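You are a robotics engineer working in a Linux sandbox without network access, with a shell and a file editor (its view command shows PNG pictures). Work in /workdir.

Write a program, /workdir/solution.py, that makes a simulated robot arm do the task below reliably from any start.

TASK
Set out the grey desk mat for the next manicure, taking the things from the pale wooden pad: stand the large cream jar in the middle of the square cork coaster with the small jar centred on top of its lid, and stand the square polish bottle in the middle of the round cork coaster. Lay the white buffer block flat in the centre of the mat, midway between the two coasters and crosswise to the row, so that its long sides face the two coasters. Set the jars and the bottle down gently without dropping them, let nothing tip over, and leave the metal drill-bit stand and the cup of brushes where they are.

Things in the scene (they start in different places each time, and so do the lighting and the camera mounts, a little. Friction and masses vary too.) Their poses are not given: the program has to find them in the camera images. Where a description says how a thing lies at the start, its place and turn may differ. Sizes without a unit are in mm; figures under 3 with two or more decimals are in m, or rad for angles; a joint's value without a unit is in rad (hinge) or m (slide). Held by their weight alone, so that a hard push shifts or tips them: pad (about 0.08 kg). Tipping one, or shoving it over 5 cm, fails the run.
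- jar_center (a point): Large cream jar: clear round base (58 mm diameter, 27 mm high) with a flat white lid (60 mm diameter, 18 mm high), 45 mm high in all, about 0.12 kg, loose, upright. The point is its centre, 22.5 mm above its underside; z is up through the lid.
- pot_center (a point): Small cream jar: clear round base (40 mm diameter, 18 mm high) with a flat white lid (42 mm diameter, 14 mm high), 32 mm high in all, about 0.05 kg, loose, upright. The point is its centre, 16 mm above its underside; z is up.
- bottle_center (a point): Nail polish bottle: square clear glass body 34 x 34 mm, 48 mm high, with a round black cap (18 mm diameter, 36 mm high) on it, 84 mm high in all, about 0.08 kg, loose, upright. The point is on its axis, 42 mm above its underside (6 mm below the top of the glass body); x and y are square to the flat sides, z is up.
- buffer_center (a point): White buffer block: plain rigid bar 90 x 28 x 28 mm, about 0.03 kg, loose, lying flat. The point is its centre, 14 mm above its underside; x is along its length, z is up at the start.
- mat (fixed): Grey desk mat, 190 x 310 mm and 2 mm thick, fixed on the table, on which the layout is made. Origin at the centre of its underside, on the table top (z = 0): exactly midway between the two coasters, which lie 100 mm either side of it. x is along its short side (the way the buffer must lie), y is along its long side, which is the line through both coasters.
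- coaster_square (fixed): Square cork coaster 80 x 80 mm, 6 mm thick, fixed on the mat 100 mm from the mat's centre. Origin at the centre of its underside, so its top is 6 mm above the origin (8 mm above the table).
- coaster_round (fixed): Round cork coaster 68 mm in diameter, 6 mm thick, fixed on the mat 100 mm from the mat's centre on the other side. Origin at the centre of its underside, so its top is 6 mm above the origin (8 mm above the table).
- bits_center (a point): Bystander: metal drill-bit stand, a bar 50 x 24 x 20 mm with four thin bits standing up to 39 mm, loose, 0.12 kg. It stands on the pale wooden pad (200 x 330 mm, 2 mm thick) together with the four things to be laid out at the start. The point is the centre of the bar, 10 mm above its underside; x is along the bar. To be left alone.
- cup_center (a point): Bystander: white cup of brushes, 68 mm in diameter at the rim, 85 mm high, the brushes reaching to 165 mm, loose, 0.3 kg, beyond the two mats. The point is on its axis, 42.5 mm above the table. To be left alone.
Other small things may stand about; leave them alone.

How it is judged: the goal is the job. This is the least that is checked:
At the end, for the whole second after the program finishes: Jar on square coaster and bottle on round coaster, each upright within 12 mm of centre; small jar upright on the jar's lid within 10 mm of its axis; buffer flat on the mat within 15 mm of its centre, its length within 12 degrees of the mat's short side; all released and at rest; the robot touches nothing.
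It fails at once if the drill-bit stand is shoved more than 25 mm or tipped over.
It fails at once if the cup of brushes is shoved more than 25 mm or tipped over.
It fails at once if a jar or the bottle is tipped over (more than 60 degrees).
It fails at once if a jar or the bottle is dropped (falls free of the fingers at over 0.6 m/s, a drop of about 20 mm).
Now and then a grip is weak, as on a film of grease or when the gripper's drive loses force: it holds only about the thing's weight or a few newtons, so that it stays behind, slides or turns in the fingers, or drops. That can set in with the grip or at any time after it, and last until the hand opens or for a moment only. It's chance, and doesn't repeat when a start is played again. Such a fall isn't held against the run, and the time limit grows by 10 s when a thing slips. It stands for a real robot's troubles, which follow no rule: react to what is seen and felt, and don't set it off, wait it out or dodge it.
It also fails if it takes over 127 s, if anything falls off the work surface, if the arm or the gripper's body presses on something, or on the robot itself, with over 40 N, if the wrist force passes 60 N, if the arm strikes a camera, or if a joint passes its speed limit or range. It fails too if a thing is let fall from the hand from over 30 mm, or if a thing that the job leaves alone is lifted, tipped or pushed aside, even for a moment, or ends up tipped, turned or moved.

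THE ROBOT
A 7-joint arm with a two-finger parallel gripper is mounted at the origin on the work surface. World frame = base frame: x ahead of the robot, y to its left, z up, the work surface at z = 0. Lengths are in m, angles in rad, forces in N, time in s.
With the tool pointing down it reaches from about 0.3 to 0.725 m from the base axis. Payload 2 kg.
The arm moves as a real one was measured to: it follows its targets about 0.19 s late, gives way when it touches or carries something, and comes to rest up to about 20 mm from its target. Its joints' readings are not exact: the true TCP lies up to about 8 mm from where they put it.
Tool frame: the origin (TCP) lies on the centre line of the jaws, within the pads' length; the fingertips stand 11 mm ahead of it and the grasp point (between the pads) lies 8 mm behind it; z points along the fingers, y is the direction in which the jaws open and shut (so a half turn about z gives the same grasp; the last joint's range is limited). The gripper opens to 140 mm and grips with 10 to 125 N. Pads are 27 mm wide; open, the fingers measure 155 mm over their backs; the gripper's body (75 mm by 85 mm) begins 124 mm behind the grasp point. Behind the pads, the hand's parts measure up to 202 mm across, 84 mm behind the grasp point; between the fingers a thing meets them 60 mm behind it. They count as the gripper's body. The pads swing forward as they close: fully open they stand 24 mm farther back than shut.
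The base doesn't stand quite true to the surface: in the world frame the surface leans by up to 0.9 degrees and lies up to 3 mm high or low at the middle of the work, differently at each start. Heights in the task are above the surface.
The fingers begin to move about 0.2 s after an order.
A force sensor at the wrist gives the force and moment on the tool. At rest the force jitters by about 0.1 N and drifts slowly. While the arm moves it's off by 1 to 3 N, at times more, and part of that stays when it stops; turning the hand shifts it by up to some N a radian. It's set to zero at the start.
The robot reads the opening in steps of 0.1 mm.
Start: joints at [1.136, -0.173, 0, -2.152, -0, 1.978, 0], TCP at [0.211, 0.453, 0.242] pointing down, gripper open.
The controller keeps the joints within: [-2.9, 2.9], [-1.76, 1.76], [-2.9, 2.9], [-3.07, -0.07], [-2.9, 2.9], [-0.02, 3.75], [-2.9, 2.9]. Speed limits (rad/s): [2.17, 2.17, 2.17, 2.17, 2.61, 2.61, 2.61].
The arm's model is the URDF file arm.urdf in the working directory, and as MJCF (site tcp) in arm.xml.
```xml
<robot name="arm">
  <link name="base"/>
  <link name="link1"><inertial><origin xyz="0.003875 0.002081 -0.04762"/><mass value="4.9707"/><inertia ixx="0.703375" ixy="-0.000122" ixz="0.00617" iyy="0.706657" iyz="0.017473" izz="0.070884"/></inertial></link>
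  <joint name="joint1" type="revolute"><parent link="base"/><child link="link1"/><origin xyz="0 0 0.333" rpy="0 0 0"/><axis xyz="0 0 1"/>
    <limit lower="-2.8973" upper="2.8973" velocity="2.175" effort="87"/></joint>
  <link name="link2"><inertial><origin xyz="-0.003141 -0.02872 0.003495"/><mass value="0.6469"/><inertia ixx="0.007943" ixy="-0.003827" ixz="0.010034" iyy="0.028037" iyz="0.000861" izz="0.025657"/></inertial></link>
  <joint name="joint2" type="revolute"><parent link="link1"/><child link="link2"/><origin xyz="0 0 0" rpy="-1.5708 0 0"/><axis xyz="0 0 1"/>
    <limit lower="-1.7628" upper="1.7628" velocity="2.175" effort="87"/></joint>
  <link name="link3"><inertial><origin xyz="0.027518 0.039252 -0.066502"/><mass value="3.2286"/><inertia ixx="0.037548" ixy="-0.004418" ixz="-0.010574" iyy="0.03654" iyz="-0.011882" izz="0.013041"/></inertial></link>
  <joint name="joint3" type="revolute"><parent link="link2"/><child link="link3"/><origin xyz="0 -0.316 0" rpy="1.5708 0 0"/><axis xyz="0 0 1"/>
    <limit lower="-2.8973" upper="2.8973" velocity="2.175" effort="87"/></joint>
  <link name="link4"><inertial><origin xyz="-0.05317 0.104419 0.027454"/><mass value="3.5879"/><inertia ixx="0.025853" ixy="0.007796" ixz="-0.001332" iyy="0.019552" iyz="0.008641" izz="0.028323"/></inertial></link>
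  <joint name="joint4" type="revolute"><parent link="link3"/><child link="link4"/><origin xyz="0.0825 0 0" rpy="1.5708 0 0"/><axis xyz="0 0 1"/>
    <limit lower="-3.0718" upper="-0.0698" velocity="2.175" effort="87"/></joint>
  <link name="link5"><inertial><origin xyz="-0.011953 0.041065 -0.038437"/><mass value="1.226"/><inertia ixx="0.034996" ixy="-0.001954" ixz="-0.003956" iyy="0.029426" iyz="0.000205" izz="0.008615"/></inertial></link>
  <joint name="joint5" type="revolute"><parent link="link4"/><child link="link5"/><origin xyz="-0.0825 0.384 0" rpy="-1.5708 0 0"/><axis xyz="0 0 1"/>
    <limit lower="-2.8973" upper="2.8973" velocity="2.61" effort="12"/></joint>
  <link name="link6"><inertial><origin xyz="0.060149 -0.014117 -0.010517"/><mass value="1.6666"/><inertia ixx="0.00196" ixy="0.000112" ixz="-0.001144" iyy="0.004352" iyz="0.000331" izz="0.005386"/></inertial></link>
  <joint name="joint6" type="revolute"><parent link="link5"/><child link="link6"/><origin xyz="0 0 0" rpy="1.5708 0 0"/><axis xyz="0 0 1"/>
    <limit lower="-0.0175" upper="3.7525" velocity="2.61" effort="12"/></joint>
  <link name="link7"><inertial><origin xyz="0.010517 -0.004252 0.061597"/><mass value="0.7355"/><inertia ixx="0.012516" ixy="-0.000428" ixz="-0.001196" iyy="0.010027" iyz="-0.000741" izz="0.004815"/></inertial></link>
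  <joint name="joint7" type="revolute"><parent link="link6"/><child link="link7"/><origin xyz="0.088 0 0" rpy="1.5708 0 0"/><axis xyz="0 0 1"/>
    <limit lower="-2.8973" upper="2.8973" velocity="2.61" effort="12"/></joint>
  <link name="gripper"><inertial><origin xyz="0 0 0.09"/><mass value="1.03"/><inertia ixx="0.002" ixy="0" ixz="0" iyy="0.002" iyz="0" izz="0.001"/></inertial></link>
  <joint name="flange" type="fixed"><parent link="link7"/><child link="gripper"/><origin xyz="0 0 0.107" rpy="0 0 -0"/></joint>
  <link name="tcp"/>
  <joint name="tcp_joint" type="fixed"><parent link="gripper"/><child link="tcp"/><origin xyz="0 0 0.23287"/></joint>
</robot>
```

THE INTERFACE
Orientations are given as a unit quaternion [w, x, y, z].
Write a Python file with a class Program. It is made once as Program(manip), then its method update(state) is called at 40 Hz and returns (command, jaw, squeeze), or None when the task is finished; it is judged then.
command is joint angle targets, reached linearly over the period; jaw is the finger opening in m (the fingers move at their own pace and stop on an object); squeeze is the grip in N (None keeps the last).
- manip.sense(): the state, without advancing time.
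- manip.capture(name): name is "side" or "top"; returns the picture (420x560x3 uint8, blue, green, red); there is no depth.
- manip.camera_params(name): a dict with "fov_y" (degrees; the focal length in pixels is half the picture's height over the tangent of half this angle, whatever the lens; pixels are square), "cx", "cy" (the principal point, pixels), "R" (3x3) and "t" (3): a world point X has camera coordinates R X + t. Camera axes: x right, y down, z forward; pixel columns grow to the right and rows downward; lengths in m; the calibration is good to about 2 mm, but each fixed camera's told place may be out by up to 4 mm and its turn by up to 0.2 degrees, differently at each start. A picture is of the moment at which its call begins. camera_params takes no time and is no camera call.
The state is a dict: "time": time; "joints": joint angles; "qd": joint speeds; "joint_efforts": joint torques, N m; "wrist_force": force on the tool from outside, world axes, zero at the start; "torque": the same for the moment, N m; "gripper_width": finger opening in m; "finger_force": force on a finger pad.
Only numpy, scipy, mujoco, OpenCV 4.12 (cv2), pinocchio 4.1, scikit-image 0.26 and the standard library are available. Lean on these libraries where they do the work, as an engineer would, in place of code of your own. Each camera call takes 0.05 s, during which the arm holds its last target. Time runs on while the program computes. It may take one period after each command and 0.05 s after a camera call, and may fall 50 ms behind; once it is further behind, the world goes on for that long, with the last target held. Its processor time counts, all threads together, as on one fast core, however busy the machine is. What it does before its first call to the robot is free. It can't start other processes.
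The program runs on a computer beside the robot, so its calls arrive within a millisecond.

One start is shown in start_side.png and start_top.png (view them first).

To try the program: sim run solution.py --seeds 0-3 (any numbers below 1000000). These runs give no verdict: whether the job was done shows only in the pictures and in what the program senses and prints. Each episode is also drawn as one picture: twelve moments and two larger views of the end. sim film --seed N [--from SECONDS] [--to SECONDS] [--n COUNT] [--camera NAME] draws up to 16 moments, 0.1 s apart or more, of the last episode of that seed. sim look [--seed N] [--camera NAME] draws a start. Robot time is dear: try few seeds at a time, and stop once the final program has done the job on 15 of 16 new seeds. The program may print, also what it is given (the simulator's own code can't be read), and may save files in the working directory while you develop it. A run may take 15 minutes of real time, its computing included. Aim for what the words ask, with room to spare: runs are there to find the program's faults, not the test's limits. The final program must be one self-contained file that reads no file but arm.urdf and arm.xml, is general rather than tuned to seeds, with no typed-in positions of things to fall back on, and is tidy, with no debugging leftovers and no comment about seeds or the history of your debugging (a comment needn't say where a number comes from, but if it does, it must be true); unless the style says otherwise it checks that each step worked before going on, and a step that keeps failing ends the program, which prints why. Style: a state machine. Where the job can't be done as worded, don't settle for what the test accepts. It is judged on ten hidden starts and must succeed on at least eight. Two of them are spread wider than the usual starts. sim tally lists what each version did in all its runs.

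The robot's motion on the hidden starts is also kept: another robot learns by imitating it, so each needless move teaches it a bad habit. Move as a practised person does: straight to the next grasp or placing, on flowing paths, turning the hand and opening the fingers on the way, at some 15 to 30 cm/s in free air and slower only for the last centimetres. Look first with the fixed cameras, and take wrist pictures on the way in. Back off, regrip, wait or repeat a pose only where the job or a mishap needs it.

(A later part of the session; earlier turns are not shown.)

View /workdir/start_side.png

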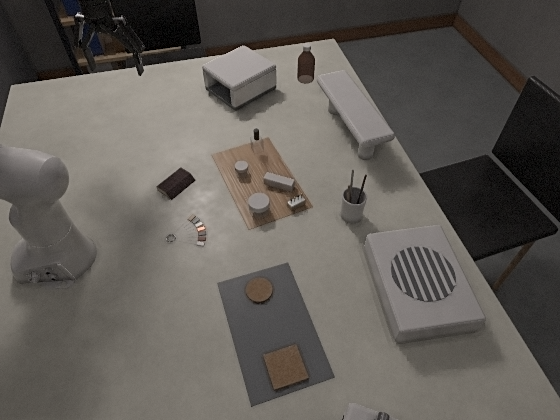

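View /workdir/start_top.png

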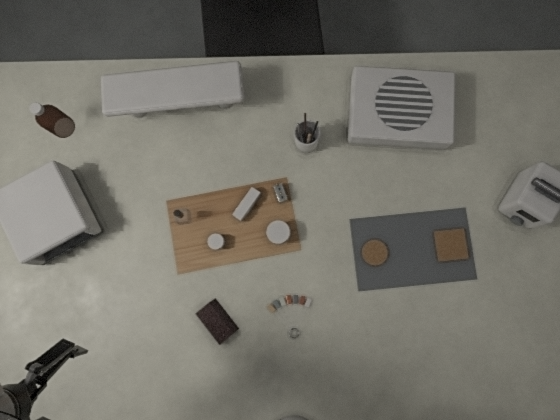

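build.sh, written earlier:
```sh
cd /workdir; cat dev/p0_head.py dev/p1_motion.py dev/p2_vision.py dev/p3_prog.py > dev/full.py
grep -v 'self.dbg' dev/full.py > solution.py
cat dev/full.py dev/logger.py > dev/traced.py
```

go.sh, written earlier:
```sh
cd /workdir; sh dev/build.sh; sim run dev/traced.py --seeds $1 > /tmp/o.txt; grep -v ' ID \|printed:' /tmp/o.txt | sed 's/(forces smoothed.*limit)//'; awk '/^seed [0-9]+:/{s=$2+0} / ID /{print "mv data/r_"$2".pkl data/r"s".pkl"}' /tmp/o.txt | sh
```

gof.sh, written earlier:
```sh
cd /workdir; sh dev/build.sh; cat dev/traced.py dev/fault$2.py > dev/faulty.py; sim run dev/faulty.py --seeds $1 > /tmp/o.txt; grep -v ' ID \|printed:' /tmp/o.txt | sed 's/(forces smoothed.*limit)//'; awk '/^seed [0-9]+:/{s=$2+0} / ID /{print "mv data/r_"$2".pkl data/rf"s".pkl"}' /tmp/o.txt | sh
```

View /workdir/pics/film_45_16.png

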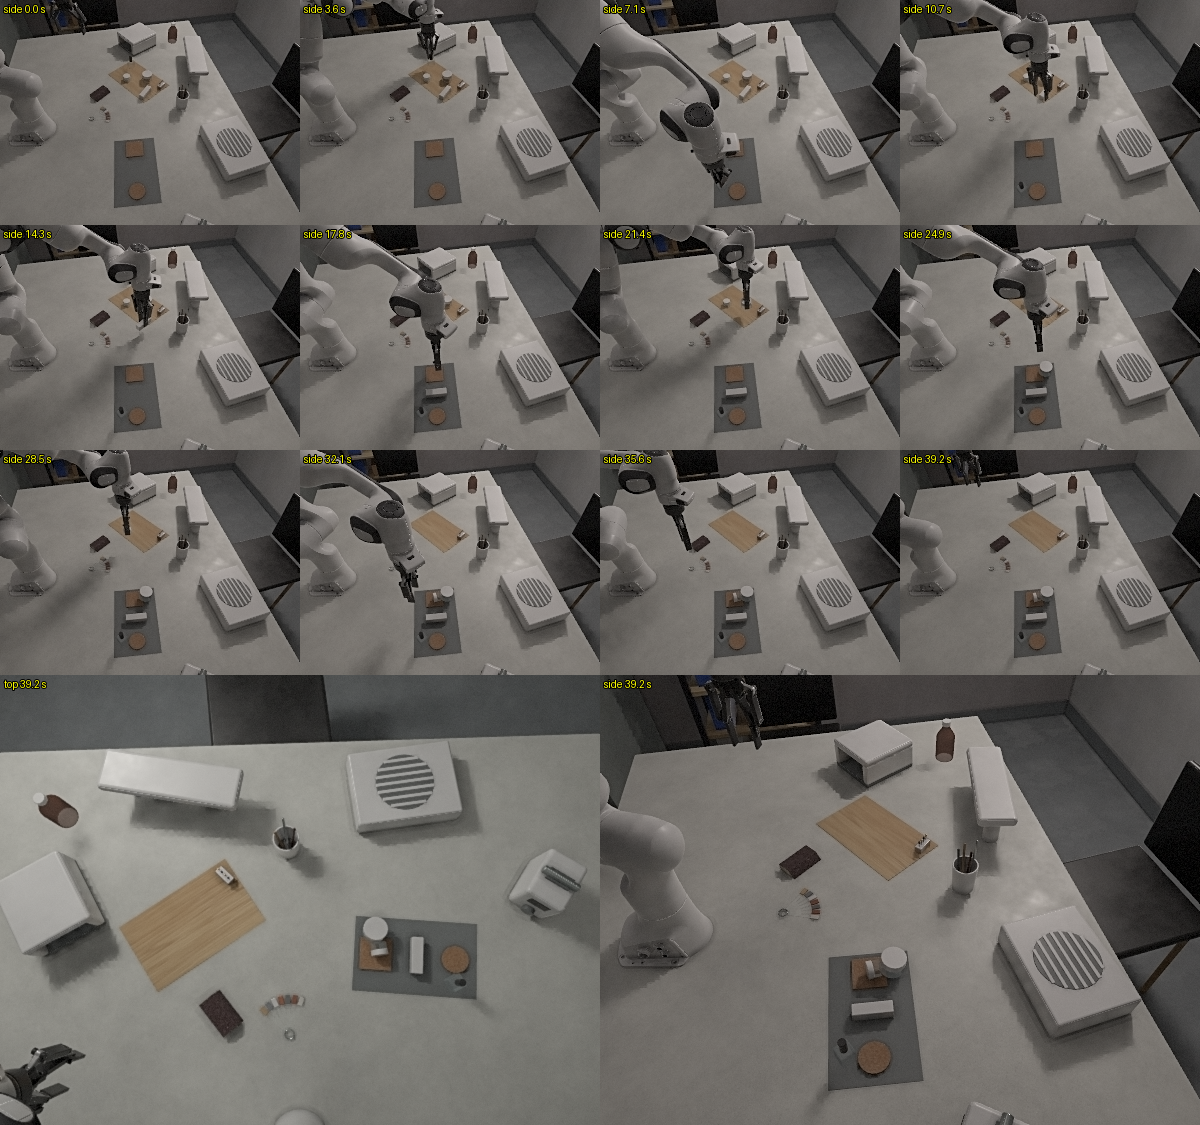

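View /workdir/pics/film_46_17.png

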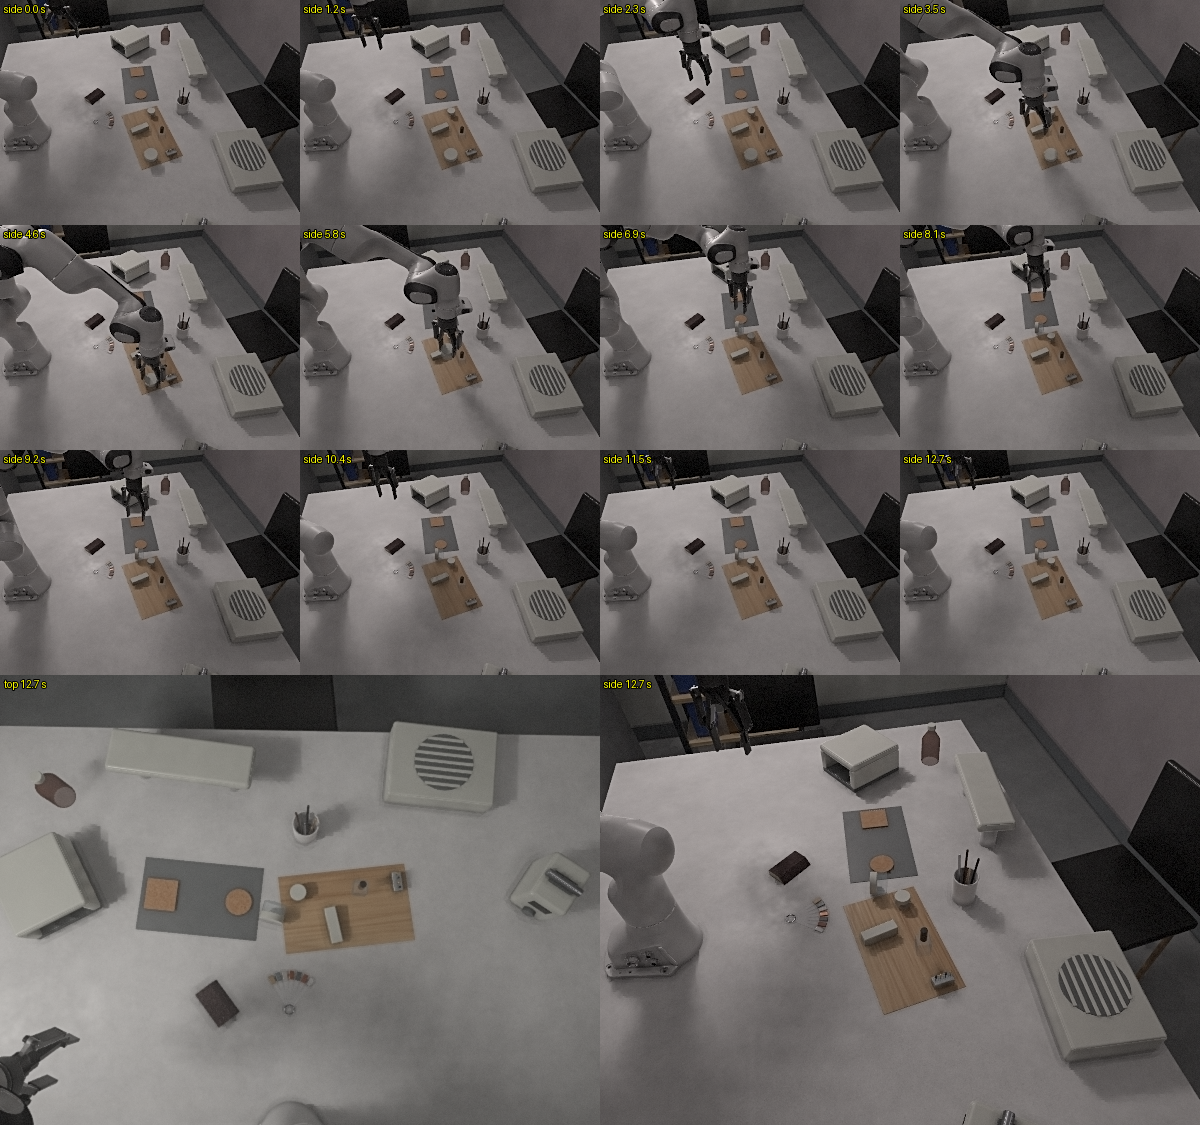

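```bash
cd /workdir; python - <<'E'
import sys; sys.path.insert(0,'dev'); from sub import sub
sub('dev/p3_prog.py',
('''if 0.25 < left < 0.4 and name == "pot" and self.unchecked.get("jar"):''','''if 0.3 < left < 0.45 and self.in_doubt():'''),
("elif 0.4 < left < arc.arrival - 0.3:","elif 0.45 < left < arc.arrival - 0.3:"),
('''        name = next((name for name in self.unchecked if self.shows(picture, name, balls)), None)
''','''        name = next((name for name in reversed(self.unchecked)
                     if self.shows(picture, name, balls)), None)
'''),
('''        names = [name for name, failures in self.unchecked.items() if failures < 3]
        if names and self.sensed["time"] > self.last_picture + 0.3:''','''        names = [name for name, doubts in self.unchecked.items() if doubts < self.MOST_DOUBTS]
        if names and self.sensed["time"] > self.last_picture + 0.3:'''),
("self.shows(camera, names[0], balls, share=0.95)","self.shows(camera, names[-1], balls, share=0.95)"),
("    MOST_TRIES = 5\n","    MOST_TRIES, MOST_DOUBTS = 5, 3\n"),
("set down but not yet seen there: the looks that failed","set down but not yet seen there, with a count of doubts"),
("self.unchecked[name] = 0","self.unchecked[name] = int(self.slipped)"),
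("        slipped = False\n","        self.slipped = False\n"),("if weak and not slipped:","if weak and not self.slipped:"),("                slipped = True","                self.slipped = True"),("if slipped and left","if self.slipped and left"),("if not slipped:","if not self.slipped:"),
("        self.touching = False\n        self.forces","        self.touching = self.slipped = False\n        self.forces"),
('''    def shows(self''','''    def in_doubt(self):
        """Whether a proper look is due before the next grip; a stack allows no doubt at all."""
        return (max(self.unchecked.values(), default=0) >= self.MOST_DOUBTS
                or (self.name == "pot" and self.unchecked.get("jar", 0) > 0))

    def shows(self'''))
sub('dev/p1_motion.py',('''        # The three strong joints also make up for whatever the others leave undone.
        tip = self.kin.jacobian(q)[:3]
''','''        # The three strong joints also make up for whatever the others leave undone.
        tip = self.kin.jacobian(q)[:3]
'''))
E
sed -i "s/s.tries\[name\]==1/name not in s.done/; s/^class Program(_Q):/class Program(_Q):\n    done=set()\n    def release(s):\n        r=yield from super().release(); s.done.add(s.name); return r/" dev/faultA.py
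sed -i "s/FRAC=.*/FRAC={'jar':.5,'pot':.6,'bottle':.5,'buffer':.4}/" dev/faultB.py
sh dev/gof.sh 16 A; sh dev/gof.sh 18-19 B
```

```text
seed 16: ran (59.81 s, 1.21 s of it while the program computed)
  peaks : {'wrist_N': 6.67, 'joint_speed': 0.61}
    17.2 s: the grip on the buffer is weak
    Done. Seen off centre: large jar 2.1 mm, small jar 3.2 mm, polish bottle 1.1 mm, buffer 2.2 mm
    bottle@7.9 dz-0.4 F1.8 | INSPECT@11.4 | buffer@17.7 dz1.8 F2.7 | INSPECT@21.2 | jar@27.6 dz4.0 F7.3 | INSPECT@30.7 | jar@36.6 dz3.4 F4.7 | pot@43.6 dz3.6 F2.8 | buffer@47.3 dz1.1 F2.3 | bottle@51.2 dz3.4 F3.7 | INSPECT@51.5 | pot@56.7 dz1.0 F2.7 | INSPECT@57.0 yaw 0.4 pics 63
seed 16 drawn, picture: /workdir/pics/film_47_16.png
1 run
seed 18: ran (13.42 s, 0.54 s of it while the program computed)
  peaks : {'wrist_N': 4.24, 'joint_speed': 0.46}
    5.8 s: the grip on the large jar is weak
    6.2 s: the large jar is not in the hand
    Stopped: cannot find the large jar standing upright
    INSPECT@6.5 yaw 11.3 pics 12
seed 19: ran (13.3 s, 0.5 s of it while the program computed)
  peaks : {'wrist_N': 3.83, 'joint_speed': 0.44}
    5.9 s: the grip on the large jar is weak
    6.2 s: the large jar is not in the hand
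    Stopped: cannot find the large jar standing upright
    INSPECT@6.5 yaw 23.0 pics 12
seed 18 drawn, picture: /workdir/pics/film_49_18.png
seed 19 drawn, picture: /workdir/pics/film_49_19.png
2 run
```

```bash
cd /workdir; sim film --seed 18 --from 5.2 --to 6.7 --n 12; cat > dev/d7.py <<'E'
import pickle,cv2,numpy as np
R=[]
for s in (17,18,19):
    log,pics=pickle.load(open(f'data/rf{s}.pkl','rb')); R.append(np.hstack([cv2.resize(p[2][130:330,150:430],None,fx=2.5,fy=2.5,interpolation=cv2.INTER_CUBIC) for p in pics[-2:]]))
cv2.imwrite('pics/v0.png',np.vstack(R))
E
python dev/d7.py; python dev/wk.py f18 f19
```

View /workdir/pics/v0.png

```text
picture: /workdir/pics/part_0_18.png
f18 jar RECOVER t 3.65 5.775 6.175
  ff [30. 30. 30.  0. 30. 30. 30. 30.  0.  0.  0.  0.  0.  0.  0.  0.  0.  0.]
  w  [63.  63.  63.  63.  63.  58.9 53.1 49.  48.1 48.  48.  48.  48.  48.  48.  48.  48.  48. ]
  dz [70.  69.6 69.2 66.6 65.8 65.1 64.2 63.3 62.4 61.5 60.4 59.4 58.3 57.3 56.3 55.4 54.5 53.8]
  dx [382.1 388.6 395.  413.3 419.9 426.6 433.1 439.5 445.8 452.1 458.4 464.8 471.2 477.3 482.8 487.6 491.7 495.2]
f19 jar RECOVER t 3.6 5.9 6.225
  ff [30. 30. 30.  0. 30.  0.  0.  0.  0.  0.  0.  0.  0.  0.  0.  0.  0.]
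  w  [63.  63.  63.  53.1 49.  48.1 48.  48.  48.  48.  48.  48.  48.  48.  48.  48.  48. ]
  dz [86.8 85.7 84.5 79.5 77.9 76.2 74.5 72.8 71.1 69.5 68.  66.7 65.6 64.5 63.7 63.  62.4]
  dx [398.9 405.3 411.6 428.7 435.1 441.6 448.  454.3 460.4 466.7 472.6 478.1 482.9 487.  490.4 493.2 495.3]
```

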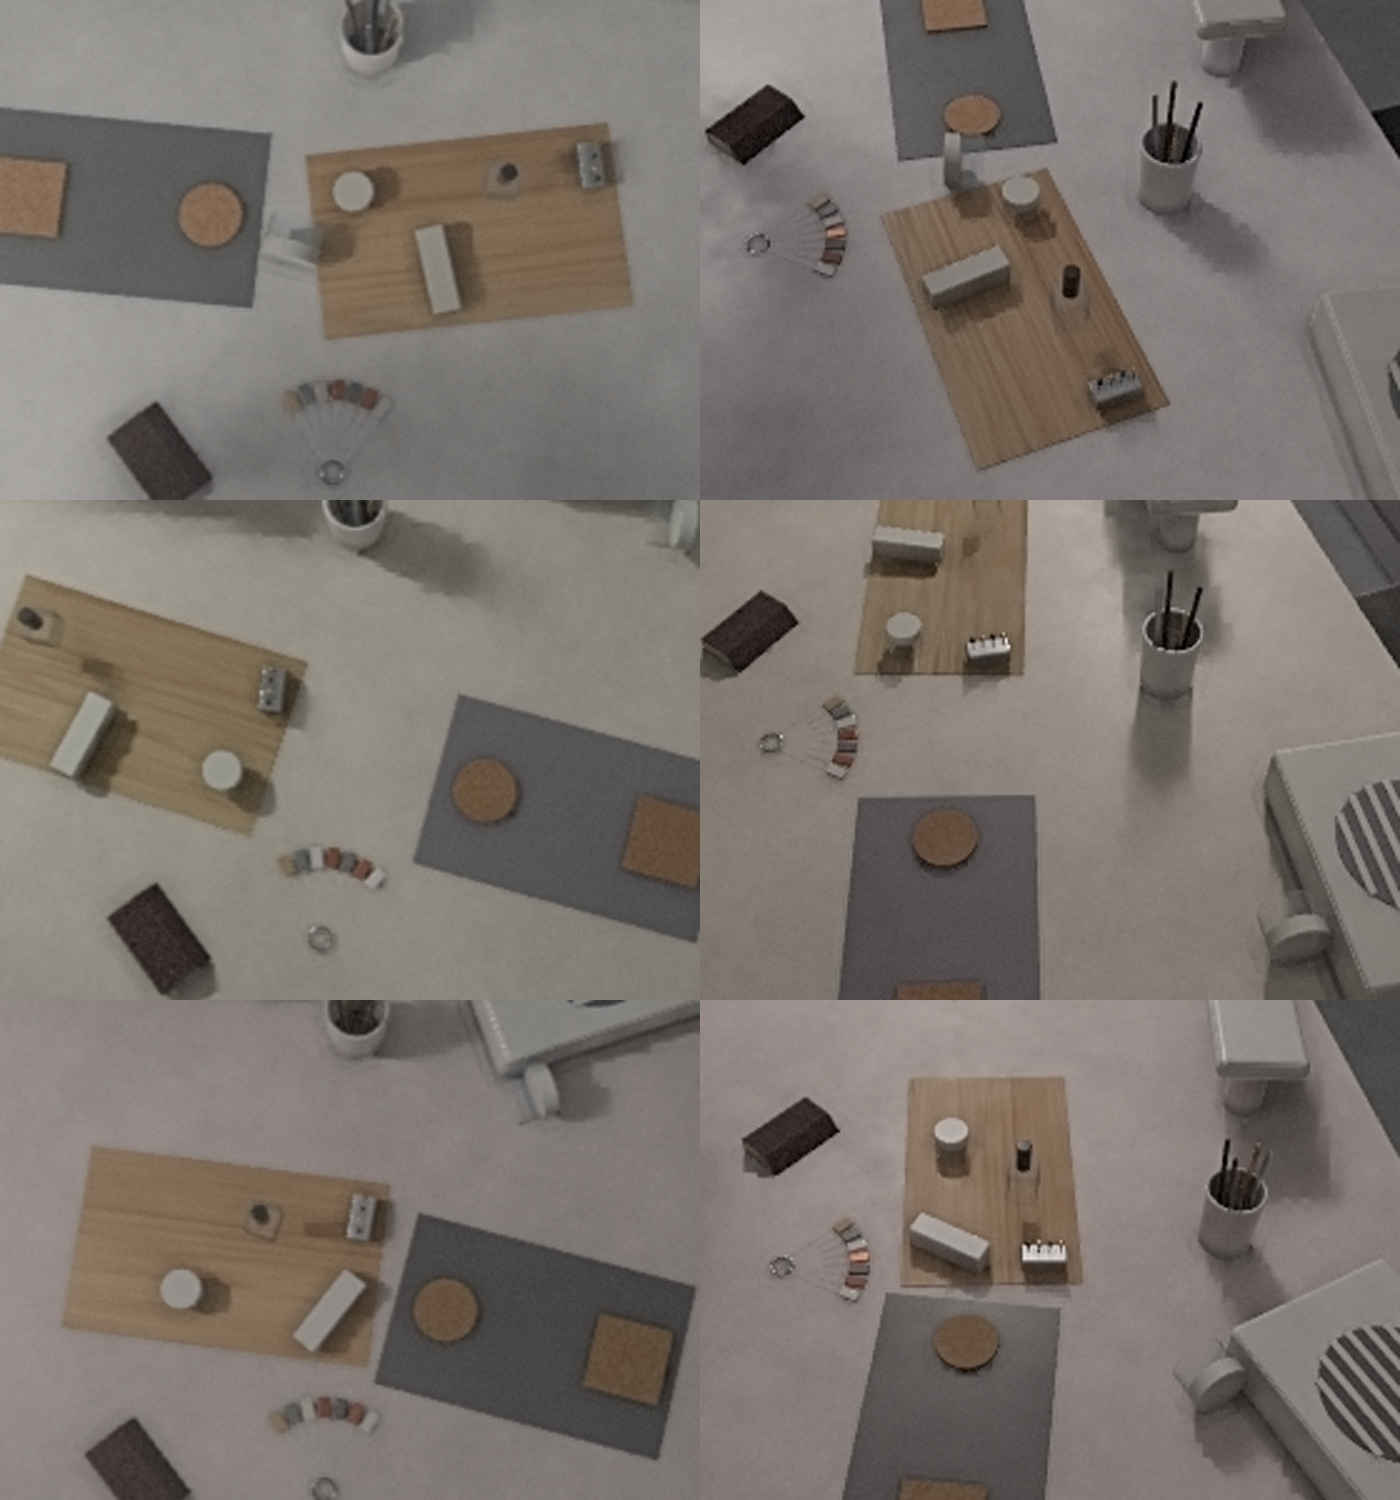

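View /workdir/pics/part_0_18.png

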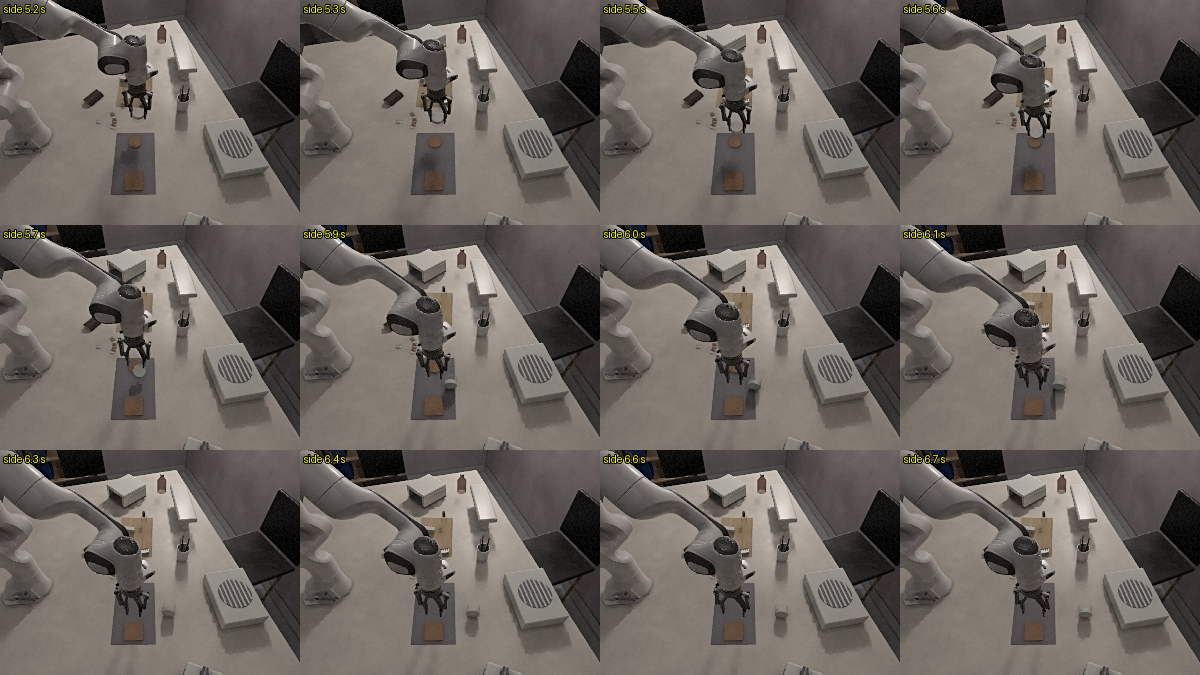

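```bash
cd /workdir; python - <<'E'
import sys; sys.path.insert(0,'dev'); from sub import sub
sub('dev/p1_motion.py',
('''        limit = np.minimum(np.sqrt(2.2 * self.ACCELERATION / (bend + 1e-6)),
                           self.TURN_RATE / (twist + 1e-6)).clip(0.01, self.SPEED)
''','''        elbow = np.abs(np.gradient(elbow_angle(poses[:, :3]), ds))
        limit = np.minimum(np.sqrt(2.2 * self.ACCELERATION / (bend + 1e-6)),
                           self.JOINT_RATE / (np.maximum(twist, elbow) + 1e-6))
        limit = limit.clip(0.01, self.SPEED)
'''),("SPEED, ACCELERATION, TURN_RATE = 0.26, 0.7, 1.7","SPEED, ACCELERATION, JOINT_RATE = 0.26, 0.7, 1.6"),
("within limits on speed, acceleration and the last joint's speed","within limits on speed, acceleration and the wrist's and elbow's rates"),
('''def gaps(posts''','''def elbow_angle(positions):
    """The bend of the elbow for TCP positions with the hand pointing down."""
    upper, fore = np.hypot(0.316, 0.0825), np.hypot(0.384, 0.0825)
    span = np.hypot(np.hypot(*positions[:, :2].T) - 0.088, positions[:, 2] + 0.340 - 0.333)
    return np.arccos(np.clip((span ** 2 - upper ** 2 - fore ** 2) / (2 * upper * fore), -1, 1))


def gaps(posts'''))
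sub('dev/p2_vision.py',('''    def forget(self, name):
        self.base.pop(name, None)

''',''))
sub('dev/p3_prog.py',
("    CLUTTER_HEIGHTS = (0.13, 0.035)     # allowed for unknown things far from and near the sheets\n","    LOW_CLUTTER, TALL_CLUTTER = 0.035, 0.12     # allowed for between the sheets, and beyond them\n"),
('''
        def lowest(xy):
            off = self.off_sheets(xy)
            height = np.select([off > 0.12, off > 0.0], self.CLUTTER_HEIGHTS, COASTER_TOP)
''','''        from_afar = max(self.pose[2], goal[2]) >= self.VIEW_HEIGHT
        clutter = self.TALL_CLUTTER if from_afar else self.LOW_CLUTTER

        def lowest(xy):
            height = np.where(self.off_sheets(xy) > 0.0, clutter, COASTER_TOP)
'''),
("if self.pose is self.home:","if sum(self.tries.values()) == 1:"),
("            for camera in self.cameras:\n                if self.shows(camera, names[-1]","            for camera in self.cameras[::-1 if self.unchecked[names[-1]] % 2 else 1]:\n                if self.shows(camera, names[-1]"),
('"""Look at the thing just set down as soon as a camera can see it."""','"""Look at the thing just set down as soon as a camera can see it, taking them in turn."""'),
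("    CHOOSE = auto()     # decide what to move next\n",""),
('''    def choose(self):
        yield from ()
        to_do''','''    def choose(self):
        """Decide what to move next, and return the state that starts on it."""
        to_do'''))
s=open('dev/p3_prog.py').read().replace("return State.CHOOSE","return self.choose()")
a=s.index('    def choose(self)'); b=s.index('    def reach(self)'); ch=s[a:b]; s=s[:a]+s[b:]
s=s.replace("    @staticmethod\n    def fail",ch+"    @staticmethod\n    def fail")
open('dev/p3_prog.py','w').write(s)
sub('dev/end.py',("S.forget(n)","S.base.pop(n,None)"))
E
sh dev/build.sh
sim run dev/grab.py --seeds 24-55 > /tmp/o.txt; awk '/^seed .*ran/{s=$2+0} /ID/{print "mv data/g_"$2".pkl data/s"s".pkl"}' /tmp/o.txt | sh
sed -i 's/range(24)/range(56)/' dev/ti.py; python dev/ti.py
cat > dev/tp.py <<'E'
import os,sys,pickle
os.environ['OPENBLAS_NUM_THREADS']='1'
exec(open('dev/full.py').read())
np.set_printoptions(precision=1,suppress=True,linewidth=170)
ims=[]
for s in range(56):
    d=pickle.load(open(f'data/s{s}.pkl','rb')); P=Program(None); P.sensed=d['st']; P.q=d['st']['joints']; P.pose=P.home=P.hand_pose()
    P.cameras=[Picture(n,d[n][0],d[n+'_p'],d['st']) for n in('top','side')]; S=P.survey; S.find_scene(P.cameras); out=[]; im=cv2.resize(d['top'][0],None,fx=2,fy=2); mq=0; q7=0; T=0; rmax=0
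    def check(posts,but,op):
        global mq,q7,T
        ob=S.obstacles(but); A=P.arc.poses[::5]; A=A[P.arc.times[::5]<=P.arc.arrival]; g,_=gaps(posts,A[:,:2],A[:,3],ob)
        v=(A[:,2]-S.table_z(A[:,:2]))[:,None,None]+posts[None,:,3,None]-ob[:,4]
        c=np.maximum(g,v); 
        if P.name=='pot' and but: c=c[:,:,1:]
        Q=[]
        for a in A: P.q=P.kin.solve(turn(a[3]),a[:3],P.q); Q.append(P.q)
        mq=max(mq,(abs(np.diff(Q,axis=0))/.025/[2.17,2.17,2.17,2.17,2.61,2.61,2.61]).max()); q7=max(q7,abs(np.array(Q)[:,6]).max()); T+=P.arc.arrival
        for u in S.project(P.cameras[0],np.c_[A[:,:2],0*A[:,0]])[::2]*2: cv2.circle(im,tuple(u.astype(int)),1,(0,200,0) if but else (200,0,0),-1)
        return c
    while P.choose()==State.REACH:
        n=P.name; th=THINGS[n]; op=th.grip_width+P.REACH_GAP; y=P.best_yaw(S.place(n),S.base[n],op); g=P.grip_pose(S.place(n),S.base[n],y); rmax=max(rmax,np.hypot(*g[:2]))
        P.plan(g,P.way_out(),th.height-th.grip_height+.006,hand_posts(op)); b=S.base.pop(n); prev=out and S.base.pop(last); c1=check(hand_posts(op),None,op).min(); S.base[n]=b
        if out: S.base[last]=prev
        P.pose=g; hp=hand_posts(op)
        for u,r in zip(S.project(P.cameras[0],np.c_[gaps(hp,g[:2],g[3:],S.obstacles())[1][0],0*hp[:,0]+.05])*2,hp[:,2]):
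            if r<.03: cv2.circle(im,tuple(u.astype(int)),int(r*780),(0,0,255),1)
        y=P.best_yaw(*P.target(n),th.grip_width+.02); g=P.grip_pose(*P.target(n),y); P.plan(g,.008,.018,hand_posts(th.grip_width,th),carrying=True); c2=check(hand_posts(th.grip_width,th),n,0).min()
        out.append('%s %.0f/%.0f h%.0f'%(n,c1*1e3,c2*1e3,(P.arc.poses[:,2].max()-P.pose[2])*1e3)); P.pose=g; S.assume(n,*P.target(n)); last=n; P.jaw=th.grip_width+.02
    P.unchecked={last:0}; v=P.viewpoint()
    print(s,' | '.join(out),'qd %.2f q7 %.1f T %.0f r %.2f view %.2f'%(mq,q7,T,rmax,np.hypot(*(v-P.pose)[:2])),'cup' in S.base); ims.append(im[170:660,140:1040])
pickle.dump(ims,open('/tmp/ims.pkl','wb'))
E
python dev/tp.py
```

```text
[None, None, None, None, None, None, None, None, None, None, None, None, None, None, None, None, None, None, None, None, None, None, None, None, None, None, None, None, None, None, None, None, None, None, None, None, None, None, None, None, None, None, None, None, None, None, None, None, None, None, None, None, None, None, None, None]
jar [0.6200000047683716, 0.7300000190734863]
pot [0.7200000286102295, 0.8299999833106995]
bottle [0.5, 0.8500000238418579]
buffer [0.6700000166893005, 0.800000011920929]
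0 jar 19/22 h71 | buffer 33/24 h62 | bottle 16/58 h61 | pot 36/19 h120 qd 0.48 q7 1.6 T 22 r 0.53 view 0.07 True
1 buffer 20/20 h69 | jar 28/18 h72 | pot 37/43 h95 | bottle 9/21 h68 qd 0.41 q7 1.1 T 22 r 0.61 view 0.14 True
2 jar 33/28 h65 | buffer 29/19 h92 | pot 16/49 h96 | bottle 9/20 h108 qd 0.31 q7 1.5 T 25 r 0.61 view 0.07 True
3 bottle 64/18 h78 | buffer 22/18 h75 | jar 1/19 h73 | pot 36/41 h98 qd 0.38 q7 1.8 T 25 r 0.71 view 0.14 True
4 buffer 29/19 h107 | jar 36/40 h64 | pot 36/44 h96 | bottle 9/27 h68 qd 0.38 q7 0.9 T 23 r 0.68 view 0.07 True
5 bottle 34/20 h74 | buffer 26/18 h72 | jar 1/26 h64 | pot 36/31 h91 qd 0.39 q7 1.9 T 26 r 0.65 view 0.14 True
6 buffer 41/20 h66 | jar 45/40 h60 | pot 36/46 h94 | bottle 9/21 h69 qd 0.33 q7 0.6 T 21 r 0.66 view 0.07 True
7 buffer 41/17 h107 | bottle 48/21 h76 | jar 39/18 h72 | pot 36/37 h93 qd 0.51 q7 1.8 T 21 r 0.63 view 0.14 True
8 jar 27/28 h68 | pot 28/27 h97 | buffer 10/24 h65 | bottle 16/57 h64 qd 0.33 q7 1.6 T 27 r 0.68 view 0.14 True
9 buffer 41/19 h105 | jar 20/19 h117 | bottle 43/46 h69 | pot 36/18 h111 qd 0.32 q7 0.9 T 26 r 0.70 view 0.14 True
10 bottle 56/18 h66 | buffer 59/18 h61 | jar 1/31 h65 | pot 29/35 h97 qd 0.58 q7 1.3 T 22 r 0.68 view 0.10 True
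11 bottle 76/54 h68 | buffer 57/18 h60 | jar 1/19 h63 | pot 28/32 h95 qd 0.34 q7 1.4 T 22 r 0.63 view 0.14 True
12 bottle 68/21 h68 | buffer 26/18 h79 | jar 1/29 h59 | pot 36/45 h96 qd 0.42 q7 1.6 T 20 r 0.72 view 0.14 True
13 buffer 56/21 h105 | bottle 60/27 h71 | jar 32/18 h76 | pot 36/49 h95 qd 0.27 q7 0.9 T 26 r 0.61 view 0.14 True
14 jar 41/44 h60 | buffer 26/24 h56 | pot 16/25 h95 | bottle 9/24 h69 qd 0.44 q7 1.2 T 19 r 0.70 view 0.10 True
15 bottle 55/18 h80 | buffer 31/18 h62 | jar 1/40 h61 | pot 36/49 h99 qd 0.61 q7 2.4 T 23 r 0.65 view 0.14 True
16 bottle 75/20 h74 | buffer 48/18 h66 | jar 1/35 h69 | pot 36/49 h99 qd 0.27 q7 1.9 T 25 r 0.64 view 0.10 True
17 jar 29/21 h119 | pot 53/53 h99 | buffer 10/24 h63 | bottle 16/56 h66 qd 0.32 q7 1.2 T 23 r 0.61 view 0.10 True
18 jar 30/19 h76 | pot 23/25 h95 | buffer 10/23 h63 | bottle 16/28 h66 qd 0.49 q7 1.8 T 25 r 0.71 view 0.10 True
19 jar 64/19 h109 | pot 18/25 h94 | buffer 10/24 h59 | bottle 16/22 h67 qd 0.61 q7 1.8 T 21 r 0.63 view 0.10 True
20 bottle 45/56 h69 | buffer 10/10 h75 | jar 1/19 h69 | pot 36/49 h97 qd 0.58 q7 1.8 T 22 r 0.69 view 0.10 True
21 buffer 42/20 h107 | jar 10/10 h137 | bottle 44/58 h64 | pot 36/20 h110 qd 0.36 q7 1.0 T 24 r 0.69 view 0.07 True
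22 buffer 32/20 h108 | jar 22/19 h105 | bottle 44/51 h60 | pot 25/18 h110 qd 0.28 q7 0.8 T 23 r 0.65 view 0.14 True
23 buffer 54/19 h81 | bottle 44/19 h72 | jar 39/43 h63 | pot 32/35 h97 qd 0.38 q7 1.0 T 24 r 0.58 view 0.14 True
24 bottle 54/19 h81 | buffer 30/18 h96 | jar 1/17 h71 | pot 36/49 h94 qd 0.55 q7 1.6 T 23 r 0.66 view 0.14 True
25 buffer 32/19 h144 | jar 18/21 h117 | bottle 43/58 h68 | pot 36/21 h113 qd 0.33 q7 1.0 T 29 r 0.67 view 0.07 True
26 bottle 75/74 h68 | buffer 32/18 h70 | jar 1/26 h63 | pot 36/49 h93 qd 0.28 q7 1.1 T 20 r 0.54 view 0.14 True
27 bottle 36/31 h67 | buffer 25/18 h75 | jar 1/19 h72 | pot 40/46 h94 qd 0.33 q7 1.7 T 21 r 0.62 view 0.14 True
28 buffer 35/21 h108 | jar 20/19 h111 | bottle 44/58 h64 | pot 28/18 h110 qd 0.32 q7 0.9 T 24 r 0.60 view 0.07 True
29 bottle 64/55 h66 | buffer 33/18 h68 | jar 1/40 h62 | pot 28/28 h92 qd 0.33 q7 1.4 T 24 r 0.64 view 0.10 True
30 jar 35/25 h63 | pot 52/52 h94 | bottle 9/48 h63 | buffer 46/14 h145 qd 0.31 q7 1.5 T 23 r 0.65 view 0.07 True
31 jar 28/19 h121 | pot 28/26 h96 | bottle 9/18 h72 | buffer 58/17 h128 qd 0.45 q7 1.8 T 24 r 0.63 view 0.14 True
32 bottle 56/24 h67 | buffer 38/18 h64 | jar 1/25 h63 | pot 19/19 h96 qd 0.57 q7 2.0 T 22 r 0.69 view 0.10 True
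33 bottle 45/53 h73 | buffer 26/18 h76 | jar 1/27 h68 | pot 35/48 h97 qd 0.36 q7 1.7 T 26 r 0.61 view 0.14 True
34 jar 62/61 h69 | pot 36/36 h99 | buffer 10/24 h66 | bottle 16/52 h69 qd 0.28 q7 1.5 T 27 r 0.65 view 0.10 True
35 bottle 37/28 h68 | buffer 18/18 h65 | jar 1/21 h72 | pot 36/49 h97 qd 0.39 q7 1.9 T 26 r 0.71 view 0.07 True
36 buffer 38/20 h107 | jar 20/18 h105 | bottle 44/58 h56 | pot 36/20 h110 qd 0.36 q7 0.9 T 22 r 0.56 view 0.14 True
37 bottle 44/21 h82 | buffer 24/18 h89 | jar 1/31 h70 | pot 36/41 h103 qd 0.38 q7 1.9 T 27 r 0.71 view 0.07 True
38 jar 31/27 h63 | pot 28/25 h97 | bottle 9/57 h59 | buffer 39/18 h121 qd 0.61 q7 2.6 T 23 r 0.58 view 0.07 True
39 jar 63/23 h66 | pot 27/21 h98 | bottle 9/20 h72 | buffer 53/18 h120 qd 0.61 q7 1.5 T 22 r 0.65 view 0.14 True
40 buffer 38/18 h86 | jar 28/18 h78 | bottle 44/27 h68 | pot 36/38 h96 qd 0.30 q7 0.8 T 23 r 0.68 view 0.14 True
41 bottle 58/17 h70 | buffer 70/18 h68 | jar 1/30 h65 | pot 36/49 h93 qd 0.33 q7 1.6 T 29 r 0.69 view 0.07 True
42 buffer 29/19 h87 | jar 56/40 h61 | pot 36/49 h94 | bottle 9/19 h106 qd 0.30 q7 0.7 T 21 r 0.60 view 0.07 True
43 jar 69/65 h67 | buffer 59/24 h64 | bottle 16/46 h63 | pot 31/30 h96 qd 0.39 q7 1.3 T 25 r 0.60 view 0.14 True
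44 buffer 50/21 h59 | bottle 38/24 h66 | jar 34/29 h62 | pot 36/37 h87 qd 0.28 q7 0.7 T 21 r 0.62 view 0.07 True
45 jar 30/19 h114 | pot 52/52 h96 | bottle 9/57 h60 | buffer 27/18 h122 qd 0.35 q7 1.0 T 23 r 0.58 view 0.07 True
46 bottle 65/44 h67 | buffer 26/18 h69 | jar 1/28 h63 | pot 28/39 h94 qd 0.32 q7 1.5 T 22 r 0.63 view 0.14 True
47 buffer 41/19 h75 | bottle 1/1 h88 | jar 39/24 h69 | pot 28/32 h98 qd 0.34 q7 1.0 T 25 r 0.72 view 0.07 True
48 jar 30/21 h66 | pot 26/24 h94 | bottle 9/105 h67 | buffer 26/18 h128 qd 0.34 q7 1.6 T 27 r 0.69 view 0.07 True
49 buffer 26/24 h63 | jar 19/21 h113 | pot 28/27 h104 | bottle 9/58 h65 qd 0.37 q7 1.5 T 26 r 0.70 view 0.16 True
50 jar 20/21 h111 | pot 58/58 h96 | buffer 10/23 h61 | bottle 16/58 h60 qd 0.34 q7 1.3 T 22 r 0.55 view 0.07 True
51 jar 27/30 h69 | buffer 18/19 h76 | bottle 16/53 h69 | pot 36/18 h110 qd 0.31 q7 1.5 T 25 r 0.67 view 0.14 True
52 bottle 76/19 h72 | buffer 45/18 h65 | jar 1/34 h58 | pot 25/21 h95 qd 0.45 q7 1.8 T 20 r 0.57 view 0.10 True
53 jar 29/30 h68 | buffer 19/18 h75 | pot 16/38 h99 | bottle 9/25 h65 qd 0.37 q7 1.2 T 23 r 0.67 view 0.10 True
54 buffer 30/16 h144 | jar 26/17 h82 | pot 28/25 h95 | bottle 9/58 h64 qd 0.28 q7 1.1 T 22 r 0.68 view 0.07 True
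55 buffer 49/19 h70 | bottle 38/18 h78 | jar 39/40 h59 | pot 36/46 h96 qd 0.28 q7 0.8 T 21 r 0.66 view 0.10 True
```

```bash
cd /workdir; python -c "
import pickle,cv2,numpy as np
I=pickle.load(open('/tmp/ims.pkl','rb')); S=[47,20,21,5,35,54,38,25]
cv2.imwrite('pics/v0.png',np.vstack([np.hstack([I[S[i]],I[S[i+1]]]) for i in range(0,8,2)]))"
```

View /workdir/pics/v0.png

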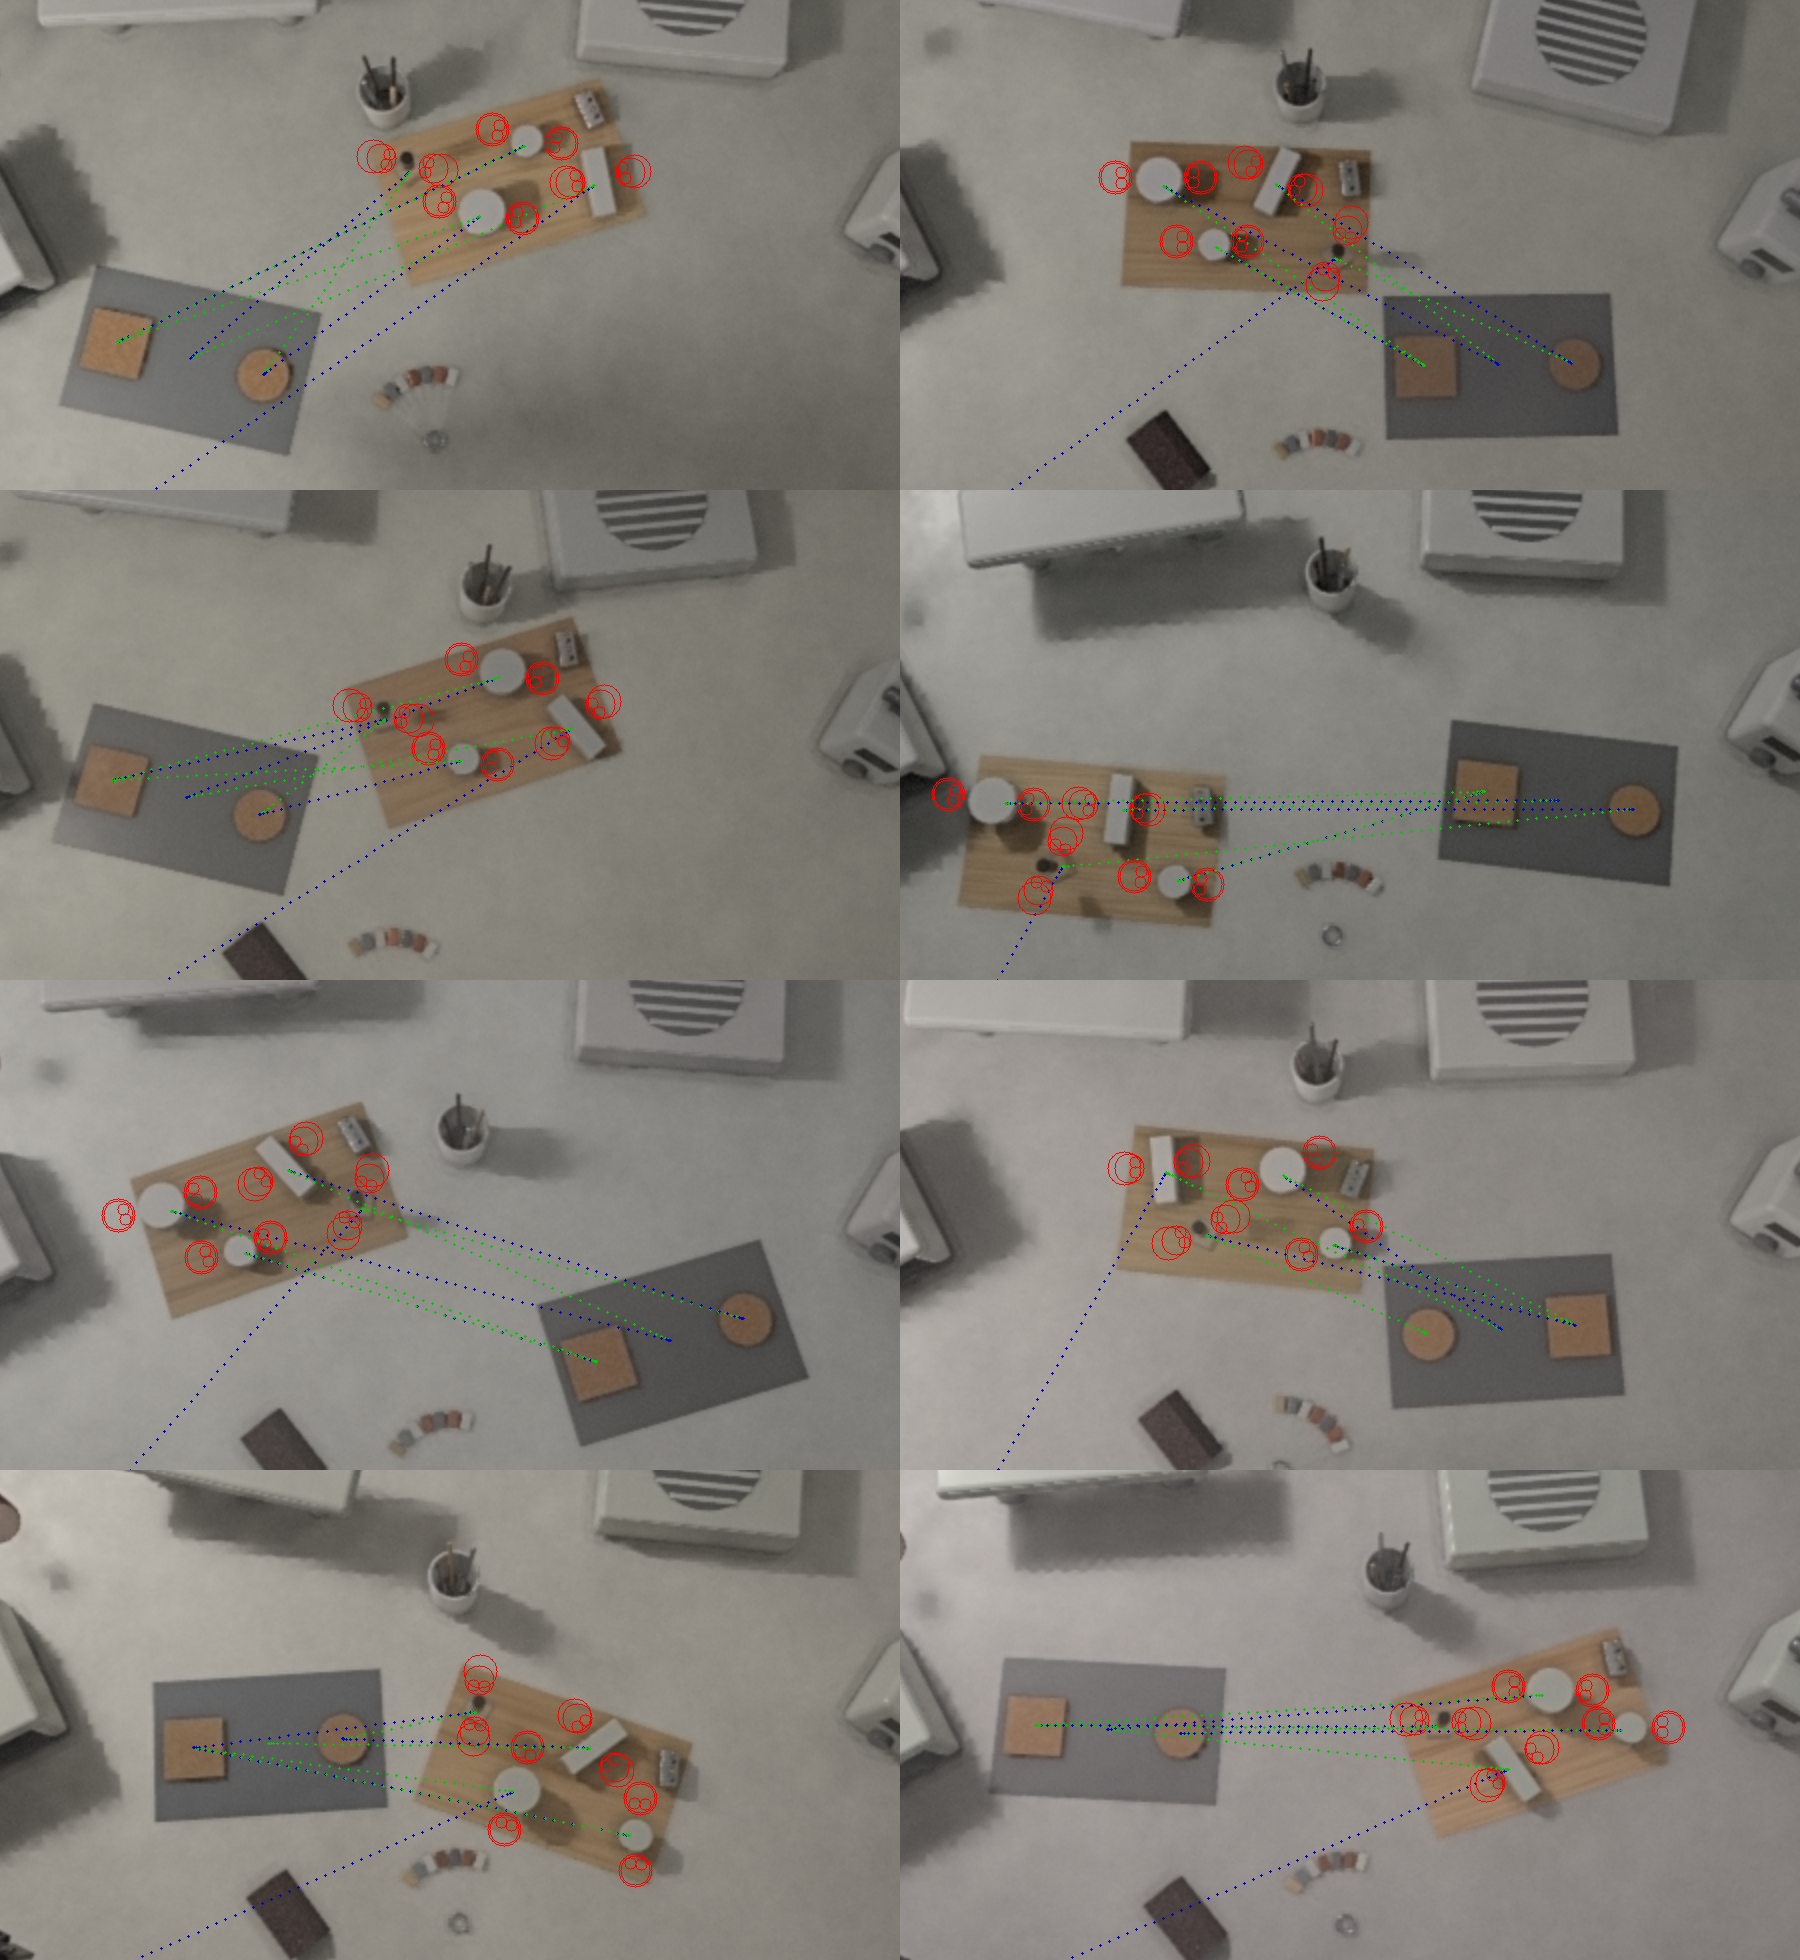

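```bash
cd /workdir; python - <<'E'
import sys; sys.path.insert(0,'dev'); from sub import sub
sub('dev/p2_vision.py',('''        """How far points lie outside the mat or the pad; negative inside."""''','''        """How far points lie outside the mat or the pad."""'''),
("        return (np.abs(local) - np.array(SHEET_SIZE[sheet]) / 2).max(axis=-1)","        return np.linalg.norm((np.abs(local) - np.array(SHEET_SIZE[sheet]) / 2).clip(0), axis=-1)"))
sub('dev/p3_prog.py',("return SHEET if self.off_sheets(xy) < 0.0 else 0.0","return 0.0 if self.off_sheets(xy) > 0.0 else SHEET"),
("        posts, obstacles = hand_posts(opening), self.survey.obstacles(but=self.name)\n","        posts, obstacles = hand_posts(opening), self.survey.obstacles(but=self.name)\n        posts = posts[posts[:, 1] != 0.0]       # those on the hand's axis do not turn\n"),
("        overhang = (self.off_sheets(places) + posts[:, 2])[:, 2:].max(axis=1)\n","        overhang = self.off_sheets(places).max(axis=1)      # unknown things may stand there\n"),
("+ 40 * np.maximum(overhang - 0.02, 0) +","+ 60 * np.maximum(overhang - 0.005, 0) +"))
E
cat > dev/faultC.py <<'E'
_Q=Program
class Program(_Q):
    seen=None
    def update(s,st):
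        if s.seen is None: s.seen={}
        if s.state==State.CARRY and s.name not in s.seen and s.clock>=FRAC[s.name]*s.arc.arrival: s.seen[s.name]=st['time']
        if s.state==State.CARRY and st['time']<s.seen.get(s.name,-9)+1.0: st=dict(st,finger_force=30.)
        r=super().update(st)
        if r and s.state==State.CARRY and st['time']<s.seen.get(s.name,-9)+.45: r=(r[0],THINGS[s.name].grip_width+.004,r[2])
        return r
FRAC={'jar':0,'pot':0,'bottle':0,'buffer':.35}
E
sh dev/gof.sh 21 C; sh dev/gof.sh 23 C; sh dev/go.sh 47
```

```text
seed 21: ran (52.21 s, 1.13 s of it while the program computed)
  peaks : {'wrist_N': 4.38, 'joint_speed': 0.5}
    7.2 s: the buffer is not in the hand
    11.3 s: the grip on the buffer is weak
    19.7 s: the large jar is not in the hand
    31.7 s: the polish bottle is not in the hand
    41.5 s: the small jar is not in the hand
    Done. Seen off centre: large jar 2.3 mm, small jar 2.5 mm, polish bottle 2.5 mm, buffer 2.1 mm
    INSPECT@7.5 | buffer@15.0 dz0.5 F3.9 | INSPECT@20.0 | jar@27.2 dz1.5 F2.1 | INSPECT@32.0 | bottle@37.5 dz1.1 F3.6 | INSPECT@41.8 | pot@48.9 dz1.0 F2.4 | INSPECT@49.3 yaw 0.2 pics 41
seed 21 drawn, picture: /workdir/pics/film_82_21.png
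1 run
seed 23: ran (52.26 s, 1.01 s of it while the program computed)
  peaks : {'wrist_N': 5.44, 'joint_speed': 0.4}
    4.8 s: the grip on the buffer is weak
    7.7 s: the grip on the buffer is weak
    8.1 s: the buffer is not in the hand
    19.3 s: the polish bottle is not in the hand
    30.9 s: the large jar is not in the hand
    42.0 s: the small jar is not in the hand
    Done. Seen off centre: large jar 1.4 mm, small jar 2.6 mm, polish bottle 0.7 mm, buffer 1.3 mm
    INSPECT@8.4 | buffer@14.6 dz1.0 F3.6 | INSPECT@19.6 | bottle@26.4 dz-0.1 F2.2 | INSPECT@31.2 | jar@37.3 dz1.1 F2.1 | INSPECT@42.3 | pot@49.0 dz0.3 F5.0 | INSPECT@49.3 yaw 0.6 pics 41
seed 23 drawn, picture: /workdir/pics/film_83_23.png
1 run
seed 47: ran (33.69 s, 0.47 s of it while the program computed)
  peaks : {'wrist_N': 5.38, 'joint_speed': 0.34}
    5.1 s: the grip on the buffer is weak
    Done. Seen off centre: large jar 3.2 mm, small jar 4.3 mm, polish bottle 2.7 mm, buffer 4.3 mm
    buffer@10.2 dz-0.8 F3.2 | bottle@16.2 dz1.2 F3.5 | jar@22.7 dz1.2 F2.4 | pot@30.6 dz1.1 F2.4 | INSPECT@31.0 yaw 0.3 pics 24
seed 47 drawn, picture: /workdir/pics/film_84_47.png
1 run
```

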